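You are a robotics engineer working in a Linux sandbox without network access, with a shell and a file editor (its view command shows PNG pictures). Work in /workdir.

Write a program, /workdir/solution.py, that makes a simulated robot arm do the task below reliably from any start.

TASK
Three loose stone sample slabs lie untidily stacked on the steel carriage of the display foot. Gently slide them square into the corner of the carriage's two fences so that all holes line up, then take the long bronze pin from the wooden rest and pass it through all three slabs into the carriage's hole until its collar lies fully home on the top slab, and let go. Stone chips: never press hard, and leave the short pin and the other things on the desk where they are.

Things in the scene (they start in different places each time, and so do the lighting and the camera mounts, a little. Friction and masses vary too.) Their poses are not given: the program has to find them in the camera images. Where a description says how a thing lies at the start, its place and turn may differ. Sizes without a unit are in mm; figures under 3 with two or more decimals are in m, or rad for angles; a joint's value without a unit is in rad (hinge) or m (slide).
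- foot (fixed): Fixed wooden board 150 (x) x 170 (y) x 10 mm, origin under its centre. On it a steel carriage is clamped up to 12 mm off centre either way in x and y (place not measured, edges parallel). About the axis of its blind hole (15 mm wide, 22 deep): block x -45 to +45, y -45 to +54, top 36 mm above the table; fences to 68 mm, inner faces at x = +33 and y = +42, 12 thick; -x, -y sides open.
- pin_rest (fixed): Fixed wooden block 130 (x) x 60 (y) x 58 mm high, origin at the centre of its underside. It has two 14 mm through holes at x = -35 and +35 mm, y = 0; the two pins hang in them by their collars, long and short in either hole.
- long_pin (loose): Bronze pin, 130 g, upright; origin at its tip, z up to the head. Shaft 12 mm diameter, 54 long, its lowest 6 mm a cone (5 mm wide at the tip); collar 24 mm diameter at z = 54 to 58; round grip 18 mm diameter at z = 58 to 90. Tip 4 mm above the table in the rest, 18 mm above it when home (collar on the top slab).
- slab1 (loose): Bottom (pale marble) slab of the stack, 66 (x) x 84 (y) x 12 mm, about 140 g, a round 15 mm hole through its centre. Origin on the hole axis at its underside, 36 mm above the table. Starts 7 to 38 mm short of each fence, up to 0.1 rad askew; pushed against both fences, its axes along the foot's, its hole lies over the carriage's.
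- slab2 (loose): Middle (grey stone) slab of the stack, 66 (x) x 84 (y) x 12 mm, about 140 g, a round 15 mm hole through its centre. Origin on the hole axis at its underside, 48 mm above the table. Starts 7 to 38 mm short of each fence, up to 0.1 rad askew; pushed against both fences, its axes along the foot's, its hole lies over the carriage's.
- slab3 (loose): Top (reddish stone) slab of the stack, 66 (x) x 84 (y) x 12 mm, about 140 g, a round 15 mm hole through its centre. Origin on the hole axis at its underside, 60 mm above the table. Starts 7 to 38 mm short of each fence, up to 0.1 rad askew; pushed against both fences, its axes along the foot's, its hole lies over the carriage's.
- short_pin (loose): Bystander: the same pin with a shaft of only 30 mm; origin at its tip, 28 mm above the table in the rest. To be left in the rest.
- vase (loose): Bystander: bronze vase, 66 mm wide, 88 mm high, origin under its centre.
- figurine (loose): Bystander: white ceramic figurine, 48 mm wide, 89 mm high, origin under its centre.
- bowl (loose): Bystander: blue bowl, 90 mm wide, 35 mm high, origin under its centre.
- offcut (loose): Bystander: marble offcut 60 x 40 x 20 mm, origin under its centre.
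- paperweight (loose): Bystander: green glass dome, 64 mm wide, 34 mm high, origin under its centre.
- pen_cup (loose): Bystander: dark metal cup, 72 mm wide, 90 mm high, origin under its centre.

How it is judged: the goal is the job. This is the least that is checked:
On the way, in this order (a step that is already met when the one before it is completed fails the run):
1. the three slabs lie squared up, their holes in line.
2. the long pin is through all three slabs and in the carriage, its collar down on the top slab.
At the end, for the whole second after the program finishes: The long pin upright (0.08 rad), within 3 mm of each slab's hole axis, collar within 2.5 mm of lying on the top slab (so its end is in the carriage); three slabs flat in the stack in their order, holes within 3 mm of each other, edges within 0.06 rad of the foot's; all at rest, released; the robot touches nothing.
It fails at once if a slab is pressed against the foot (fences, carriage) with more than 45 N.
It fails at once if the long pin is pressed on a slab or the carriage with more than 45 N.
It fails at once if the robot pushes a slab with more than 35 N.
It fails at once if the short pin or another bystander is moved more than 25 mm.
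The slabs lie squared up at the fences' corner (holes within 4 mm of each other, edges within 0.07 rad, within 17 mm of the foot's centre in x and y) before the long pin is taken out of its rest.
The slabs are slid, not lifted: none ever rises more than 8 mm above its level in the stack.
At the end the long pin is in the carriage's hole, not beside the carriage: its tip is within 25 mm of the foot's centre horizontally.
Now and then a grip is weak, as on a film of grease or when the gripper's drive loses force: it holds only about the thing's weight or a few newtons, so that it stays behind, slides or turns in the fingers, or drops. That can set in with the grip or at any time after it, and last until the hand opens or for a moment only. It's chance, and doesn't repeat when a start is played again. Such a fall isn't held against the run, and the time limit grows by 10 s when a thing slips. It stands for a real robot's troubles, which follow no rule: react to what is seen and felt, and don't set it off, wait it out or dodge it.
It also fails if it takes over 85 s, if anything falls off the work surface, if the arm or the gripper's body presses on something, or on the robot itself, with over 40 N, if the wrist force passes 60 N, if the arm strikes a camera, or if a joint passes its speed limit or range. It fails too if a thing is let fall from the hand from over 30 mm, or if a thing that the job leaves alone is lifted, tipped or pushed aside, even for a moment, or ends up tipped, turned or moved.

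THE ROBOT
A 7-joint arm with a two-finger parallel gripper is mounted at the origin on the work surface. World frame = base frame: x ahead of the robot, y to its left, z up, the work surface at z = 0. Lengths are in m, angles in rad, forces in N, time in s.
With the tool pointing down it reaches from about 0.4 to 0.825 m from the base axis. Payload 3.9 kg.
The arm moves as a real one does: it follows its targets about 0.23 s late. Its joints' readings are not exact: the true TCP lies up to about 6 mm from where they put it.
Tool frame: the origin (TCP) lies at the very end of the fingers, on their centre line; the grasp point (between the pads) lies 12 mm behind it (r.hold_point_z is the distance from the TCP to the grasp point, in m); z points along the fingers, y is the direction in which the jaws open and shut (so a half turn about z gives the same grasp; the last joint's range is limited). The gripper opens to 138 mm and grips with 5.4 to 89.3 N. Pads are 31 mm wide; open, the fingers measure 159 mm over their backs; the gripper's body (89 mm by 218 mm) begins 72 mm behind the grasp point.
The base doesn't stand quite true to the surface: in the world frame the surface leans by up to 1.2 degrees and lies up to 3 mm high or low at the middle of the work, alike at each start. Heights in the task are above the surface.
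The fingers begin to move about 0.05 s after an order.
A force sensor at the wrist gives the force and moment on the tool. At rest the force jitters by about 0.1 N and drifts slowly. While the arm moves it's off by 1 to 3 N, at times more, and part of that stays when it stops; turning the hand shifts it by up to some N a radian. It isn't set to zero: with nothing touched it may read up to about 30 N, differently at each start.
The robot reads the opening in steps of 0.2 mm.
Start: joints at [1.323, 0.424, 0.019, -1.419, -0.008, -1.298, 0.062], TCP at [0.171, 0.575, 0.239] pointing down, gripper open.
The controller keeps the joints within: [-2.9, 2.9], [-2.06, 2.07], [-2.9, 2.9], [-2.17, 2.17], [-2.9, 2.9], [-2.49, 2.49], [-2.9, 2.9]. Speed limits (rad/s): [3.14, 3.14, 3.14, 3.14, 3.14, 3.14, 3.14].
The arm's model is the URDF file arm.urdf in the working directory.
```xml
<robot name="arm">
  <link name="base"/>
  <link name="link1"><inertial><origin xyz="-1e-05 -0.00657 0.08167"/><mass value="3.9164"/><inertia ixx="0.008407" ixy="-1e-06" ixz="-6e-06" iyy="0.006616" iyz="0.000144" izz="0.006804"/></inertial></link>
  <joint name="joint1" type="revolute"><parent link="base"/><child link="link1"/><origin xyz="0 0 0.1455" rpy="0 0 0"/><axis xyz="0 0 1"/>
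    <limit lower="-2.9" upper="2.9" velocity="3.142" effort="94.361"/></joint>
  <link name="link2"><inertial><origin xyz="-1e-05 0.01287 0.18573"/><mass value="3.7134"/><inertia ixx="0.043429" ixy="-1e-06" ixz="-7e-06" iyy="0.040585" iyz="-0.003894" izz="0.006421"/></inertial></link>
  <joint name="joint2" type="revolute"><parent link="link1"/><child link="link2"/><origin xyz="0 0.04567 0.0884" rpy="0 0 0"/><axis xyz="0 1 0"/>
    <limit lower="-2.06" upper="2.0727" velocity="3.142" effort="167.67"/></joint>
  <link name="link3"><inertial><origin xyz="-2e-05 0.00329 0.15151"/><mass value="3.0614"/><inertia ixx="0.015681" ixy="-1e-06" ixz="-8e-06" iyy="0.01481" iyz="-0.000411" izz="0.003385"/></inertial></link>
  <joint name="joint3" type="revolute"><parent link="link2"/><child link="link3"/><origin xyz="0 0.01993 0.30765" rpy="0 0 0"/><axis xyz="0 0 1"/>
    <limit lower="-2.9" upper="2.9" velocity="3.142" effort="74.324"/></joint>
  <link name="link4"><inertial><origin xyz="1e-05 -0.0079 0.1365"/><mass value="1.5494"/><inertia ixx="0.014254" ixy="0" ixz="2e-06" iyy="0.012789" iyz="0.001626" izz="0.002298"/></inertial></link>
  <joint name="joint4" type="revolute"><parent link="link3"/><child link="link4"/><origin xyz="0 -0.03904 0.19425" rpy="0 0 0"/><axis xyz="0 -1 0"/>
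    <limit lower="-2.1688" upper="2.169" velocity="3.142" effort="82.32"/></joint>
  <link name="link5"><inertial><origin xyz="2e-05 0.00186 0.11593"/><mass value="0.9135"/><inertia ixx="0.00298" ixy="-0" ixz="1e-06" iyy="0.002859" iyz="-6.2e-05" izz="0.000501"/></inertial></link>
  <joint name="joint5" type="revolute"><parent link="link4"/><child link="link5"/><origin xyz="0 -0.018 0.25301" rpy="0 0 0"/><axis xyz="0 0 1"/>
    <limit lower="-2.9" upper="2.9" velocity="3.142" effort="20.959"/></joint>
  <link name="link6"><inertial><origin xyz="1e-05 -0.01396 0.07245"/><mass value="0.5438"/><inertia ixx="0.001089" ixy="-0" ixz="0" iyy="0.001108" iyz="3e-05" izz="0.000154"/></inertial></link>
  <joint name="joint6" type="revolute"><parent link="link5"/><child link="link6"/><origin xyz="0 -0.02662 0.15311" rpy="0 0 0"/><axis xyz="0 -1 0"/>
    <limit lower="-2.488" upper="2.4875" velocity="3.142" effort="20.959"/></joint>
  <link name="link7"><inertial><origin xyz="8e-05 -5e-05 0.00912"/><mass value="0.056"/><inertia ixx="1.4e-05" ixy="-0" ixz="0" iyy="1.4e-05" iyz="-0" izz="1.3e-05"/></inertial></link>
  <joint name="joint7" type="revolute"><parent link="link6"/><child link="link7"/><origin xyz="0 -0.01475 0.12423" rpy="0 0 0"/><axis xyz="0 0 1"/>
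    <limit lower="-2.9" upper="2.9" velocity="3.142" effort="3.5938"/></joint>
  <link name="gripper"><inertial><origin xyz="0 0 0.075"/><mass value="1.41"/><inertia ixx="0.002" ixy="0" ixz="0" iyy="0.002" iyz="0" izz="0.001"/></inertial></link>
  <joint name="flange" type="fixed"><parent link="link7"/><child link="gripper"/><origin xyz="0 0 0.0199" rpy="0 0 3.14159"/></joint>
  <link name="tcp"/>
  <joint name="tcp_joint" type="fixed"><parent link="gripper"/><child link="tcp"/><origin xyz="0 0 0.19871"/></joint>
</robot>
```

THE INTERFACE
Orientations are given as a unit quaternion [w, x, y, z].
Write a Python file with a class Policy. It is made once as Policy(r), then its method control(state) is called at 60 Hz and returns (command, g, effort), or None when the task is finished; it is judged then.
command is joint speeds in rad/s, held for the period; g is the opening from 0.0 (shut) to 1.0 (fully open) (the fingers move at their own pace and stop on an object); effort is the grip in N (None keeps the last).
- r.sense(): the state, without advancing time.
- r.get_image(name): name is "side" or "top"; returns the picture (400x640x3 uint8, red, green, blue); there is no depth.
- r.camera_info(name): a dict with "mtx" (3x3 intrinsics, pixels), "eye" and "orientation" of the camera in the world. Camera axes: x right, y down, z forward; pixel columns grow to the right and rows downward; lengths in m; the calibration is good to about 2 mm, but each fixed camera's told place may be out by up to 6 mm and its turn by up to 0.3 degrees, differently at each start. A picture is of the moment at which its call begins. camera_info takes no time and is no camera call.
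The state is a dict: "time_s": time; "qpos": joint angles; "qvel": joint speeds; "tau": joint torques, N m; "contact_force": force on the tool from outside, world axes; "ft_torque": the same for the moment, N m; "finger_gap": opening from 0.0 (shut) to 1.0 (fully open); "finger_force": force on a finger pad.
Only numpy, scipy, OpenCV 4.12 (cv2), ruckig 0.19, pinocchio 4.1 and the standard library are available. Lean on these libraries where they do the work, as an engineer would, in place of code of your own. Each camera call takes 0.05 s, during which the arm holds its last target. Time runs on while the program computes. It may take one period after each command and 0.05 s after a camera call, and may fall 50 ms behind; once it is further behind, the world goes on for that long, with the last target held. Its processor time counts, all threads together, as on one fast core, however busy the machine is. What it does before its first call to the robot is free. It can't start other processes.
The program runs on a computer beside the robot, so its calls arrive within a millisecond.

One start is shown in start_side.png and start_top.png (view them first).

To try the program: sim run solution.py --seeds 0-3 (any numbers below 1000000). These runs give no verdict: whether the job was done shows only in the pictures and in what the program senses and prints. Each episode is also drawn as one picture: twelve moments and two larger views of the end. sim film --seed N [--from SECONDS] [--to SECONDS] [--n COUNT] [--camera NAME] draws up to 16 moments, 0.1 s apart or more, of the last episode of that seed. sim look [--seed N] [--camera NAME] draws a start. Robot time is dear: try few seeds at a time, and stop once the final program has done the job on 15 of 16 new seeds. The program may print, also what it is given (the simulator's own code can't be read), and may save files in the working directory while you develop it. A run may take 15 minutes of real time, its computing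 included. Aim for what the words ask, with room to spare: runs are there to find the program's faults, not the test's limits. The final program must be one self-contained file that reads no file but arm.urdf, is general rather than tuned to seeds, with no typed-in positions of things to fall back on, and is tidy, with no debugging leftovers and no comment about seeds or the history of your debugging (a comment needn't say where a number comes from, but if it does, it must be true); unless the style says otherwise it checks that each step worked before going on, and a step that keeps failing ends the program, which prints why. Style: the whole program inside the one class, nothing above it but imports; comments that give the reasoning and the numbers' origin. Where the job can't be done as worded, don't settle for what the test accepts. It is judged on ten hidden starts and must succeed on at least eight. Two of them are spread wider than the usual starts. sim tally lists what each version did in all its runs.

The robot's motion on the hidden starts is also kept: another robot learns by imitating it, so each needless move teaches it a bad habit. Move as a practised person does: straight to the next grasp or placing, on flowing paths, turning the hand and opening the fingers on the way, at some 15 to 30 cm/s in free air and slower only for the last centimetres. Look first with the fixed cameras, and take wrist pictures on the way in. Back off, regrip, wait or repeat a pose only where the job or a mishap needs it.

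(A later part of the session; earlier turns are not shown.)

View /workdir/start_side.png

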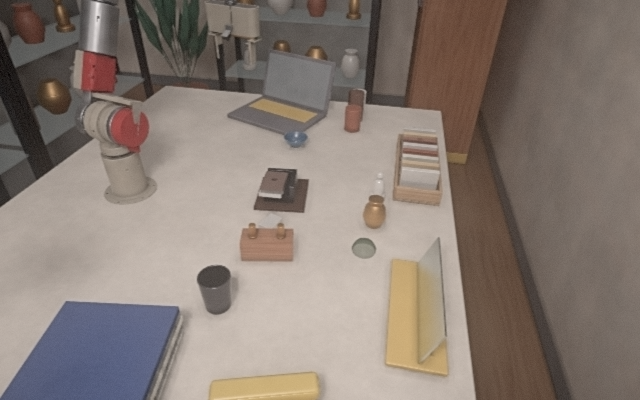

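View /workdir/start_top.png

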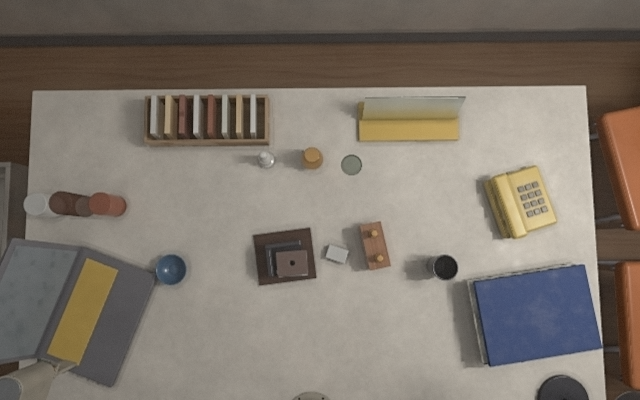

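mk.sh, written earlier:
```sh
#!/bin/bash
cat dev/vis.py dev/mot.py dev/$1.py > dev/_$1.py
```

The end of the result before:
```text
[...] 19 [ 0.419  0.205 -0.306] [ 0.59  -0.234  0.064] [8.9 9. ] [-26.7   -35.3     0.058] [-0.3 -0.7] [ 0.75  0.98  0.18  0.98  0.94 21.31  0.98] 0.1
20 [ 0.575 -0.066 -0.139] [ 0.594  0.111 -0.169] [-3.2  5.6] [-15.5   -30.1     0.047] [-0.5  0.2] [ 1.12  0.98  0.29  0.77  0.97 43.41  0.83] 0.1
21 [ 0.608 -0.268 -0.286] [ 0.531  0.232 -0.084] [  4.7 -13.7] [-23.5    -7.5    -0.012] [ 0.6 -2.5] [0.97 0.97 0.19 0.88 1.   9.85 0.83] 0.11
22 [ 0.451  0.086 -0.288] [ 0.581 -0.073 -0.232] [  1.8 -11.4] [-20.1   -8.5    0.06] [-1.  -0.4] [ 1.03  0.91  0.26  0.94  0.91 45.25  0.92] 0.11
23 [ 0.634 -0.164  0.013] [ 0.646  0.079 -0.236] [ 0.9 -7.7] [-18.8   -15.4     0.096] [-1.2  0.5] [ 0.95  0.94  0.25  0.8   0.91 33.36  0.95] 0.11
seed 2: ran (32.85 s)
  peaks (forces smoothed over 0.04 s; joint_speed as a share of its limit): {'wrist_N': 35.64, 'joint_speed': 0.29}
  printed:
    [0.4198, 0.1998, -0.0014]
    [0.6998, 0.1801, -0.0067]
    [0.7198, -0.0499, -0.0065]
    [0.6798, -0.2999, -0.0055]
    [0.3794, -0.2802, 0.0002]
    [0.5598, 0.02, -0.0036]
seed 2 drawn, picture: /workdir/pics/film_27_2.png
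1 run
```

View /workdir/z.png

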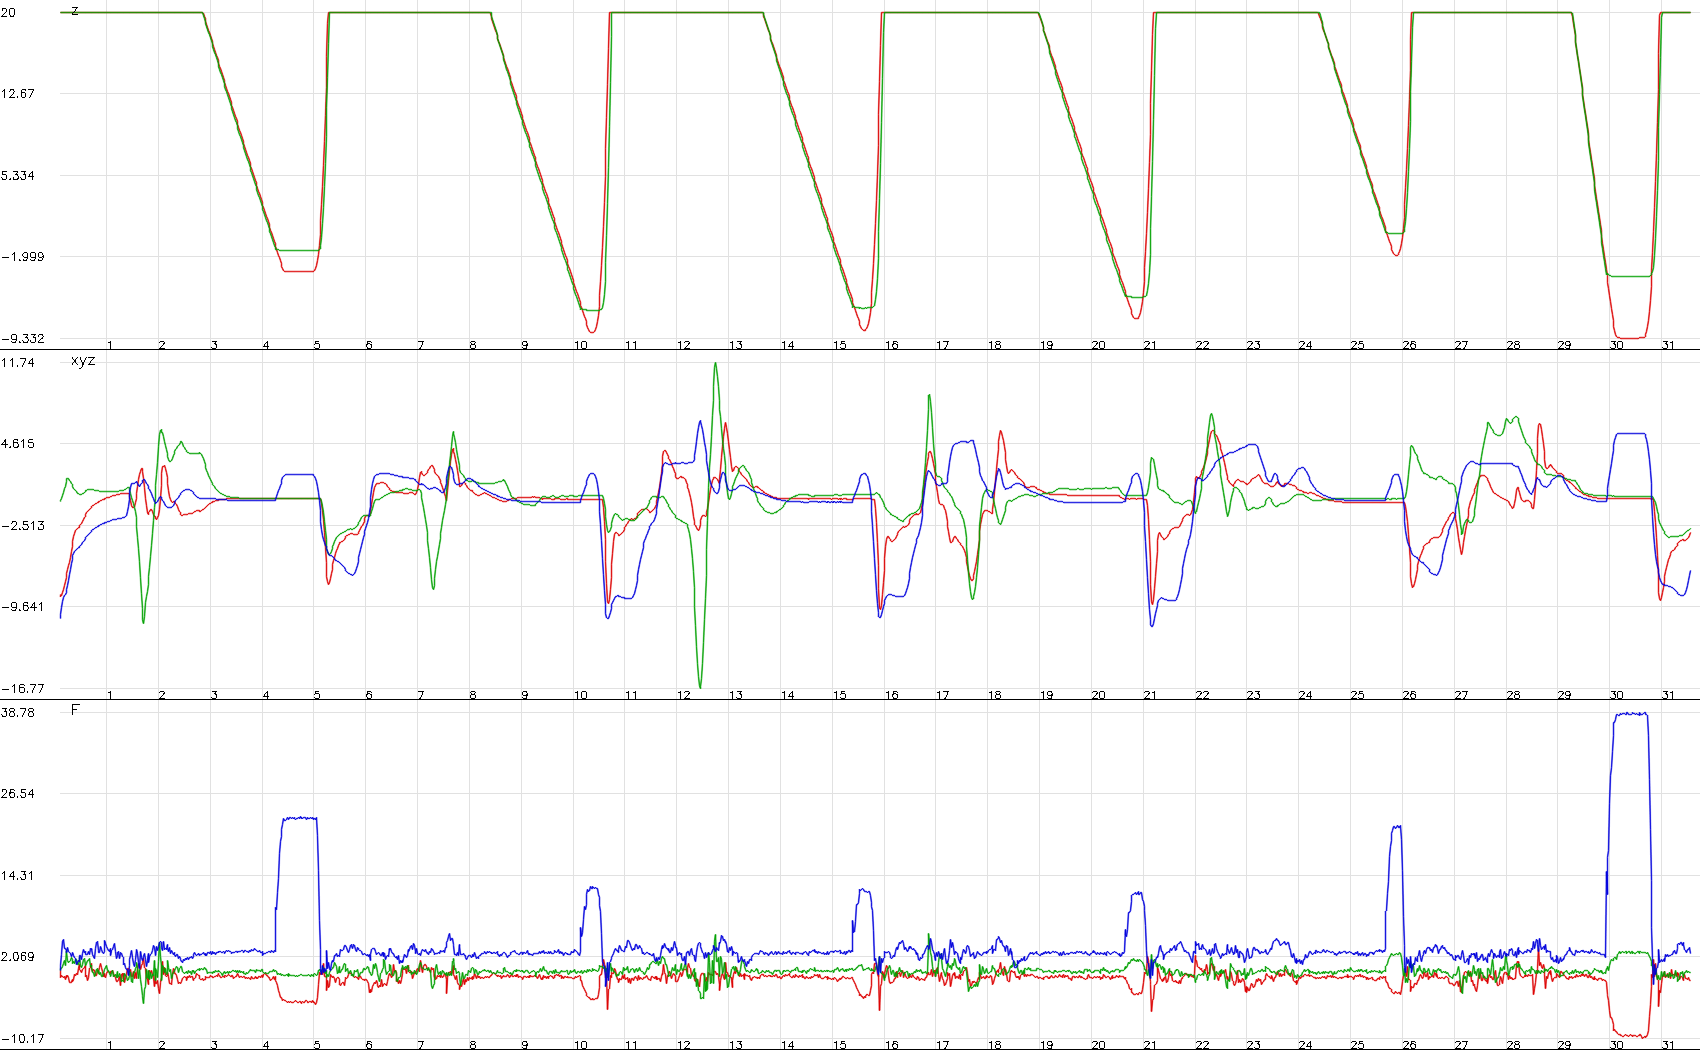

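```bash
cd /workdir; cp last.pkl dev/plane.pkl; python3 - <<'E'
import pickle,cv2,numpy as np,sys
sys.path.insert(0,'dev');from plot import plot
L,P=pickle.load(open('last.pkl','rb'))
L=L[600:1150];d=6
e=L[d:,23:30]-L[:-d,16:23]
v=np.gradient(L[:,16:30],axis=0)*60
plot(L[d:,0],[('v1',np.c_[v[:-d,0],v[d:,7]]),('e1',e[:,0]),('v2',np.c_[v[:-d,1],v[d:,8]]),('e2',e[:,1]),('v4',np.c_[v[:-d,3],v[d:,10]]),('e4',e[:,3]),('e3567',e[:,[2,4,5,6]])],H=190)
E
```

View /workdir/z.png

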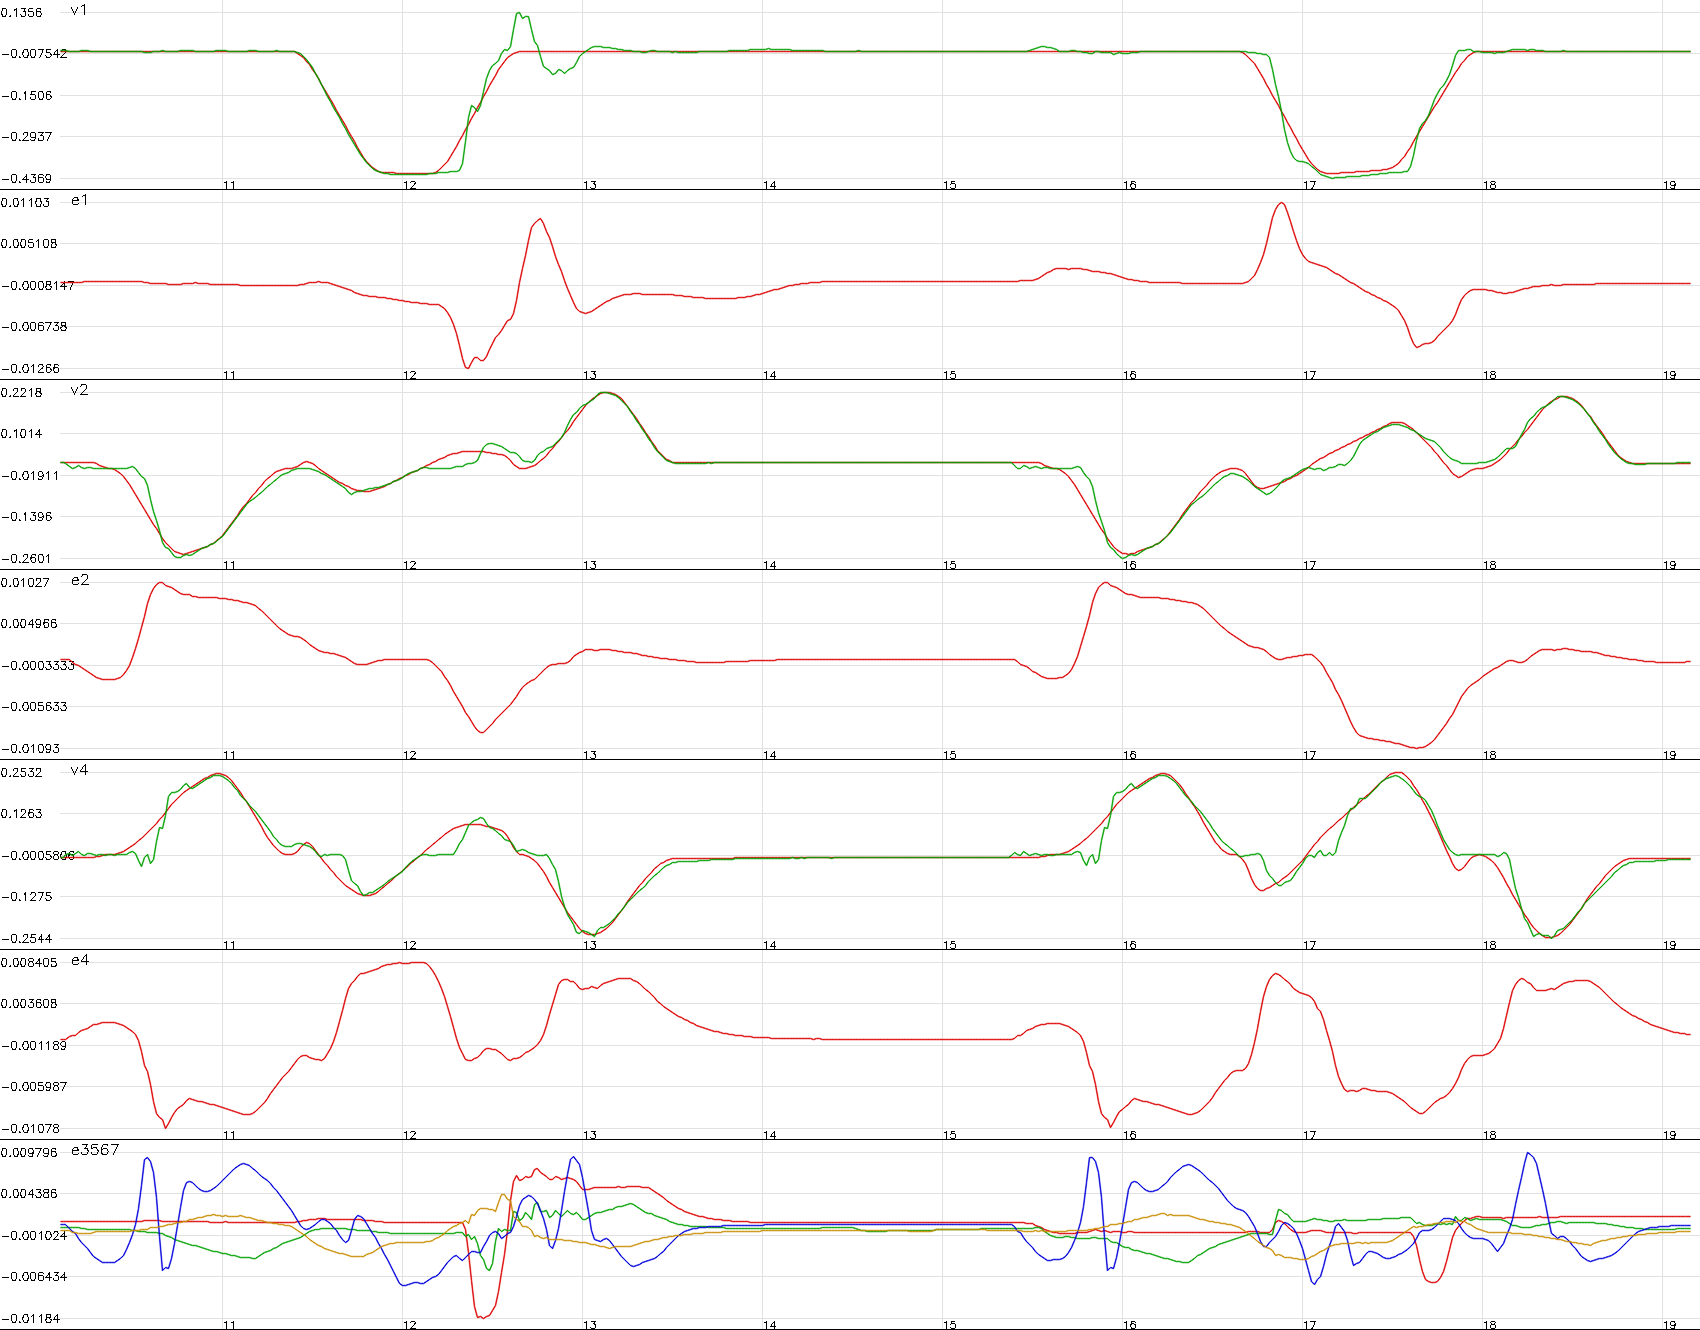

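```bash
cd /workdir; python3 - <<'E'
import sys;sys.path.insert(0,'dev')
from base import *
from scipy.optimize import least_squares
np.set_printoptions(precision=2,suppress=True)
b=Base(None)
for r in(.33,.36,.40,.45,.72):
  for q3 in(-1.2,-.9,-.6,-.3,0,.3,.6,.9,1.2):
    def f(x):
        q=np.r_[x[:2],q3,x[2:]];p,R=b.fk(q);return np.r_[p-[r,0,.042],.3*pin.log3(R@b.down(0).T)]
    s=least_squares(f,[-q3*.8,.4,-2,0,-.8,0]);print(r,q3,s.x,round(s.cost,6))
A=np.array([[0.4198, 0.1998, -0.0014],[0.6998, 0.1801, -0.0067],[0.7198, -0.0499, -0.0065],[0.6798, -0.2999, -0.0055],[0.3794, -0.2802, 0.0002],[0.5598, 0.02, -0.0036]])
M=np.c_[np.ones(6),A[:,0]-.55,A[:,1]];c=np.linalg.lstsq(M,A[:,2],rcond=None)[0];print(c*1e3,(M@c-A[:,2])*1e3)
E
```

```text
0.33 -1.2 [ 0.91  0.77 -2.16  0.95 -0.92 -0.87] 0.0
0.33 -0.9 [ 0.8   0.52 -2.2   0.63 -0.71 -0.54] 0.0
0.33 -0.6 [ 0.6   0.36 -2.25  0.35 -0.62 -0.25] 0.0
0.33 -0.3 [ 0.36  0.27 -2.3   0.14 -0.59 -0.05] 0.0
0.33 0 [ 0.1   0.21 -2.35 -0.   -0.58  0.1 ] 0.0
0.33 0.3 [-0.16  0.18 -2.4  -0.09 -0.58  0.21] 0.0
0.33 0.6 [-0.42  0.15 -2.44 -0.16 -0.58  0.31] 0.0
0.33 0.9 [-0.67  0.14 -2.48 -0.2  -0.58  0.4 ] 0.0
0.33 1.2 [-0.91  0.14 -2.52 -0.24 -0.59  0.5 ] 0.0
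0.36 -1.2 [ 0.88  0.82 -2.09  0.97 -0.97 -0.87] 0.0
0.36 -0.9 [ 0.77  0.57 -2.12  0.66 -0.76 -0.56] 0.0
0.36 -0.6 [ 0.58  0.41 -2.17  0.38 -0.66 -0.29] 0.0
0.36 -0.3 [ 0.35  0.32 -2.23  0.16 -0.62 -0.07] 0.0
0.36 0 [ 0.09  0.26 -2.28 -0.   -0.6   0.09] 0.0
0.36 0.3 [-0.17  0.22 -2.33 -0.12 -0.6   0.22] 0.0
0.36 0.6 [-0.42  0.2  -2.38 -0.2  -0.6   0.34] 0.0
0.36 0.9 [-0.66  0.2  -2.42 -0.27 -0.61  0.45] 0.0
0.36 1.2 [-0.9   0.22 -2.46 -0.35 -0.63  0.58] 0.0
0.4 -1.2 [ 0.83  0.88 -1.99  1.   -1.03 -0.86] 0.0
0.4 -0.9 [ 0.73  0.64 -2.03  0.7  -0.81 -0.59] 0.0
0.4 -0.6 [ 0.55  0.48 -2.08  0.41 -0.7  -0.32] 0.0
0.4 -0.3 [ 0.33  0.38 -2.13  0.18 -0.66 -0.1 ] 0.0
0.4 0 [ 0.08  0.32 -2.19  0.   -0.64  0.08] 0.0
0.4 0.3 [-0.17  0.28 -2.24 -0.14 -0.64  0.23] 0.0
0.4 0.6 [-0.42  0.27 -2.29 -0.25 -0.64  0.37] 0.0
0.4 0.9 [-0.66  0.28 -2.33 -0.35 -0.66  0.51] 0.0
0.4 1.2 [-0.88  0.32 -2.37 -0.47 -0.71  0.67] 0.0
0.45 -1.2 [ 0.78  0.95 -1.87  1.02 -1.1  -0.84] 0.0
0.45 -0.9 [ 0.68  0.72 -1.9   0.73 -0.89 -0.59] 0.0
0.45 -0.6 [ 0.51  0.56 -1.95  0.44 -0.77 -0.34] 0.0
0.45 -0.3 [ 0.31  0.45 -2.01  0.2  -0.71 -0.12] 0.0
0.45 0 [ 0.07  0.39 -2.06 -0.   -0.69  0.07] 0.0
0.45 0.3 [-0.17  0.36 -2.12 -0.16 -0.69  0.24] 0.0
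0.45 0.6 [-0.41  0.35 -2.17 -0.3  -0.7   0.4 ] 0.0
0.45 0.9 [-0.64  0.37 -2.22 -0.43 -0.74  0.56] 0.0
0.45 1.2 [-0.85  0.44 -2.26 -0.58 -0.81  0.74] 0.0
0.72 -1.2 [ 0.45  1.24 -1.07  1.1  -1.42 -0.53] 0.0
0.72 -0.9 [ 0.4   1.1  -1.1   0.82 -1.28 -0.42] 0.0
0.72 -0.6 [ 0.32  0.97 -1.15  0.53 -1.17 -0.28] 0.0
0.72 -0.3 [ 0.2   0.88 -1.2   0.26 -1.1  -0.12] 0.0
0.72 0 [ 0.05  0.81 -1.26 -0.   -1.07  0.05] 0.0
0.72 0.3 [-0.12  0.78 -1.33 -0.24 -1.07  0.21] 0.0
0.72 0.6 [-0.3   0.79 -1.39 -0.46 -1.11  0.37] 0.0
0.72 0.9 [-0.47  0.84 -1.44 -0.68 -1.19  0.53] 0.0
0.72 1.2 [-0.61  0.95 -1.49 -0.9  -1.32  0.67] 0.0
[ -3.48 -18.85  -1.69] [ 0.03  0.09 -0.1   0.08  0.01 -0.1 ]
```

```bash
cd /workdir; python3 - <<'E'
s=open('dev/vis.py').read()
s=s.replace("surf_R=np.eye(3); surf_p=np.zeros(3)","surf_R=Rotation.from_rotvec([-.0017,.01885,0]).as_matrix(); surf_p=np.array([0,0,.0069])")
s=s.replace("            i = np.array(np.unravel_index(score.argmax(), score.shape))\n            if score","            i = np.array(np.unravel_index(score.argmax(), score.shape))\n            if score",1)
s=s.replace("score[:a+2]=score[-a-2:]=-9; score[:, :b+2]=score[:, -b-2:]=-9","""o=self.place((0,0,-yaw),[-centre[0],-centre[1],0]); X,Y=np.ogrid[-n[0]:n[0]+1,-n[1]:n[1]+1]; rr=np.hypot(X*step-o[0],Y*step-o[1])
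            score[(rr>.825)|(rr<.33)]=-9
            score[:a+2]=score[-a-2:]=-9; score[:, :b+2]=score[:, -b-2:]=-9""")
open('dev/vis.py','w').write(s)
s=open('dev/mot.py').read()
s=s.replace("[.8,.8,.8,4]; s.inp.max_jerk=[6,6,6,30]","[.5,.5,.5,3]; s.inp.max_jerk=[3,3,3,20]")
s=s.replace("s.vel([0,0,0]);s.hit=s.p.copy()","s.hit=s.p.copy();s.halt(d)")
s+='''    def halt(s,d):
        x=np.array(s.inp.current_position);x[:3]+=d*((s.p-x[:3])@d)
        s.inp.current_position=list(x);s.inp.current_velocity=[0]*4;s.inp.current_acceleration=[0]*4;s.vel([0,0,0]);s.q=s.ik(x)
'''
s=s.replace("def touch(s,d,v,thr,dist):","def touch(s,d,v,thr,dist,F0=None,side=0):").replace("s.vel(d*v);yield from s.wait(.25);F0=s.meanF(10);p0=s.p","s.vel(d*v+side);p0=s.p\n        if F0 is None:\n            yield from s.wait(.15);F0=s.meanF(10)")
open('dev/mot.py','w').write(s)
E
OMP_NUM_THREADS=1 python3 dev/vt.py | cut -c1-160
cat > dev/p1.py <<'E'
class Policy(Mot):
    def main(s):
        np.set_printoptions(precision=1,suppress=True)
        cam=s.camera(s.r.camera_info('top'));img=np.mean([s.r.get_image('top') for _ in range(2)],0).astype(np.float32)
        foot,rest,car,slab,hole,q=s.survey(cam,img)
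        yaw=foot[2];ex,ey,ez=s.place((0,0,yaw),np.eye(3))
        C=lambda x,y,z:[*s.place(car,[x,y,z]),yaw]
        loc=lambda p:s.place((0,0,-yaw),p-[car[0],car[1],0])
        sx,sy,_=loc(np.r_[slab[:2],0]);s.g=30/138
        yield from s.go(C(sx-.07,sy+.004,.11))
        yield from s.go(C(sx-.07,sy+.004,.042));yield from s.wait(.2);F0=s.meanF(10)
        s.inp.max_velocity=[.04,.04,.04,1]
        yield from s.go(C(-.0485-.014,sy+.004,.042),ex*.01)
        yield from s.touch(ex,.01,7,.03,F0);hx=loc(s.hit)[0]+.0485;print('x',hx*1e3,s.st['time_s'])
        yield from s.wait(.3)
        yield from s.go(C(hx-.0485-.003,sy+.004,.042));yield from s.wait(.3)
        yield from s.touch(-ez,.01,3,.02);dz=s.hit[2]-.036;print('z',dz*1e3,s.st['time_s'])
        s.inp.max_velocity=[.15,.15,.15,1];s.g=0
        yield from s.go(C(hx-.058,sy,dz+.042))
        yield from s.go(C(hx-.058,sy-.075,dz+.042))
        yield from s.go(C(hx-.005,sy-.075,dz+.042));yield from s.wait(.2);F0=s.meanF(10)
        s.inp.max_velocity=[.04,.04,.04,1]
        yield from s.go(C(hx,-.0535-.014,dz+.042),ey*.01)
        yield from s.touch(ey,.01,7,.03,F0,ex*.002);hy=loc(s.hit)[1]+.0535;print('y',hy*1e3,s.st['time_s'])
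        yield from s.wait(.3)
        s.inp.max_velocity=[.3,.3,.25,1]
        yield from s.go(C(hx,hy-.062,dz+.042))
        yield from s.go(C(hx,hy-.062,dz+.12))
        for sg in(1,-1):
            px,py,_=loc(s.place(rest,[sg*.035,0,0]))+[hx,hy,0];s.g=56/138;s.eff=8
            yield from s.go(C(px,py+.01,dz+.12))
            ys=[]
            for k in(1,-1):
                yield from s.go(C(px,py+k*.01,dz+.087));yield from s.wait(.5)
                F0=np.mean([l[7:13] for l in s.log[-15:]],0)
                for i in range(200):
                    s.g-=.5/138;yield
                    if s.g<s.st['finger_gap']-6/138: break
                yield from s.wait(.4)
                W=np.mean([l[7:13] for l in s.log[-15:]],0)-F0
                ys.append(loc(s.p)[1]-k*(s.st['finger_gap']*.069-.009)-py)
                print('pin',sg,k,ys[-1]*1e3,s.st['finger_gap']*138,s.st['finger_force'],s.place((0,0,-yaw),W[:3]),1e3*s.place((0,0,-yaw),W[3:]),s.st['time_s'])
                s.g=56/138
            print('play',(ys[0]-ys[1])*1e3,'centre',np.mean(ys)*1e3)
            if sg==1: yield from s.go(C(px,py,dz+.12))
        py+=np.mean(ys);s.snap('top','side')
        yield from s.go(C(px,py,dz+.068));yield from s.wait(.4);s.g=0;s.eff=30;yield from s.wait(.6)
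        s.inp.max_velocity=[.05,.05,.05,1]
        yield from s.go(C(px,py,dz+.145));yield from s.wait(.4);s.snap('side')
E
dev/mk.sh p1; sim run dev/_p1.py --seeds 2-2; cat > dev/pl.py <<'E'
import pickle,cv2,numpy as np,sys
sys.path.insert(0,'dev');from plot import plot
L,P=pickle.load(open(sys.argv[3] if len(sys.argv)>3 else 'last.pkl','rb'))[:2]
L=L[(L[:,0]>float(sys.argv[1]))&(L[:,0]<float(sys.argv[2]))]
d=6
plot(L[d:,0],[('p',1e3*(L[d:,4:7]-L[-1,4:7]*[1,1,0])),('err',1e3*(L[d:,4:7]-L[:-d,1:4])),('F',L[d:,7:10]-L[d,7:10]),('T',L[d:,10:13]-L[d,10:13]),('gap',138*L[d:,[13,15]]),('ff',L[d:,14])],H=220)
E
python3 dev/pl.py 3 100
```

View /workdir/z.png

```text
0 [ 0.461 -0.161 -0.342] [0.614 0.12  0.424] [11.2  6.5] [-34.8   -29.8     0.028] [ 2.7 -1.3] [ 1.15  0.95  0.31  0.98  0.94 23.02  0.77] 0.29
1 [0.609 0.124 0.314] [ 0.576 -0.065  0.427] [-10.8   5.8] [-10.8   -27.1    -0.006] [-0.2  0.1] [ 1.22  1.    0.35  0.97  0.94 18.59  0.91] 0.14
2 [ 0.522 -0.209 -0.054] [0.588 0.294 0.596] [ 9.1 -1.6] [-32.3   -18.5    -0.082] [ 2.6 -3.3] [ 0.95  1.    0.26  0.97  0.97 29.72  0.88] 0.14
3 [ 0.583 -0.115  0.175] [0.491 0.183 0.219] [9.  2.7] [-28.7   -23.2    -0.051] [-1.3  0.1] [ 1.03  0.97  0.19  0.97  0.97 32.97  0.83] 0.13
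4 [ 0.498 -0.109  0.276] [ 0.544  0.2   -0.304] [8.7 8.3] [-32.    -30.5     0.028] [3.1 0.4] [ 1.12  0.95  0.33  0.73  1.   43.96  0.84] 0.14
5 [ 0.548  0.071 -0.154] [ 0.598 -0.187 -0.206] [12.2  3.9] [-32.7   -25.5     0.067] [-0.3 -0.5] [ 1.24  0.98  0.33  0.98  0.94 41.11  0.98] 0.14
6 [ 0.578 -0.143 -0.086] [0.507 0.163 0.259] [ -9.4 -13. ] [-12.7    -9.3    -0.058] [0.7 0.4] [ 0.78  0.94  0.31  1.    0.94 20.18  0.78] 0.14
7 [ 0.515  0.124 -0.187] [ 0.455 -0.041  0.247] [ 0.5 -5.4] [-19.2   -17.5     0.024] [-0.9 -1.4] [ 1.18  0.98  0.3   1.    1.   37.24  0.69] 0.14
8 [ 0.604 -0.179  0.317] [0.458 0.117 0.487] [-2.9 -5.7] [-18.2   -19.1    -0.078] [0.2 0.1] [ 1.05  0.94  0.32  0.69  0.72 29.    0.86] 0.15
9 [0.59  0.227 0.191] [ 0.471 -0.274  0.482] [-2.1 -0.2] [-18.    -23.1     0.086] [ 1.  -0.9] [ 1.06  0.98  0.24  0.86  1.   35.51  0.94] 0.13
10 [ 0.651 -0.206 -0.308] [0.552 0.096 0.413] [ 0.4 -2.4] [-22.1   -21.1    -0.022] [ 0.1 -0.9] [ 0.92  0.98  0.23  0.94  1.   15.47  0.88] 0.13
11 [ 0.415 -0.287 -0.328] [ 0.568  0.19  -0.076] [  3.2 -12.5] [-23.6    -7.      0.015] [ 0.6 -0. ] [ 1.07  0.95  0.31  0.95  0.97 36.84  0.95] 0.13
12 [ 0.524  0.206 -0.227] [ 0.512 -0.194 -0.105] [  7.3 -12.7] [-27.8   -10.2     0.049] [-0.1  0.3] [ 0.97  0.98  0.29  0.95  1.   24.51  0.75] 0.14
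13 [ 0.413  0.299 -0.169] [ 0.599 -0.229 -0.321] [ 7.4 -4.9] [-27.9   -19.1     0.089] [-0.2 -0.9] [ 0.77  0.98  0.3   0.98  0.88 19.05  0.97] 0.13
14 [0.648 0.093 0.254] [ 0.494 -0.1    0.431] [1. 6.] [-20.7   -29.5     0.017] [-0.3  0.5] [ 1.09  0.95  0.29  0.92  0.91 33.84  0.88] 0.14
15 [ 0.486 -0.209 -0.318] [ 0.445  0.205 -0.347] [12.7  0.8] [-30.8   -24.7    -0.002] [-1.2 -0.3] [ 0.83  0.95  0.28  0.89  1.   15.69  0.95] 0.13
16 [ 0.465 -0.072  0.1  ] [ 0.552  0.14  -0.853] [-7.6 -9.5] [-14.5   -12.8    -0.052] [ 1.6 -1.1] [ 1.06  0.97  0.36  0.91  0.94 46.5   0.84] 0.14
17 [ 0.483 -0.227 -0.109] [0.551 0.3   0.164] [-10.7  -6.6] [ -9.6   -12.8     0.039] [-0.4  0.8] [ 0.79  0.98  0.08  0.97  0.97 20.11  0.78] 0.14
18 [ 0.627  0.184 -0.291] [ 0.596 -0.128  0.128] [-8.8 -5.4] [-13.2   -20.9     0.063] [ 1.1 -1.2] [ 1.09  0.95  0.27  0.95  1.   24.47  0.81] 0.13
19 [ 0.419  0.205 -0.305] [ 0.589 -0.235  0.061] [8.7 8.9] [-27.7   -35.6     0.058] [-0.3 -0.4] [ 0.74  0.97  0.18  1.    0.94 21.36  0.97] 0.13
20 [ 0.575 -0.066 -0.14 ] [ 0.593  0.112 -0.169] [-4.2  5.5] [-15.8   -30.4     0.047] [-0.2 -0.6] [ 1.13  0.98  0.3   0.73  0.97 43.6   0.83] 0.13
21 [ 0.609 -0.269 -0.288] [ 0.53   0.233 -0.081] [  3.8 -13.7] [-23.9    -8.     -0.012] [-0.1 -2. ] [0.92 0.97 0.19 0.88 1.   9.84 0.83] 0.13
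22 [ 0.451  0.086 -0.286] [ 0.581 -0.074 -0.232] [  1.7 -11.9] [-21.2    -8.7     0.059] [-0.8 -0.3] [ 1.02  0.91  0.27  0.94  0.91 45.31  0.92] 0.15
23 [ 0.635 -0.164  0.011] [ 0.646  0.079 -0.234] [-0.1 -7.6] [-19.2   -15.7     0.096] [-0.8 -0.2] [ 0.95  0.94  0.26  0.77  0.97 34.17  0.97] 0.18
seed 2: ran (38.28 s, 0.07 s of it while the program computed)
  peaks (forces smoothed over 0.04 s; joint_speed as a share of its limit): {'wrist_N': 22.41, 'joint_speed': 0.31}
  printed:
    x -5.489893863263616 7.1
    z -0.09618826625456406 9.1833
    y 3.3542350338699665 14.7667
    pin 1 1 0.9132826712865416 17.511295246402096 8.042459890712053 [-1.8 -4.7  1.7] [-968.1  454.4   15. ] 22.3667
    pin 1 -1 -5.562594288255007 17.511295246402096 8.002787232398987 [-0.   0.2  0.2] [103.3  13.8  -0.3] 25.35
    play 6.475876959541549 centre -2.324655808484233
    pin -1 1 -2.535552617171255 17.511295246402096 8.040762605523923 [-3.6 -4.3  2.6] [-914.   746.     8.2] 30.0333
    pin -1 -1 -6.502160861059981 17.307675534234626 8.005093932151794 [-0.3  0.7  0.7] [145.7  28.7  -4. ] 33.0333
    play 3.966608243888725 centre -4.518856739115618
seed 2 drawn, picture: /workdir/pics/film_28_2.png
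1 run
```

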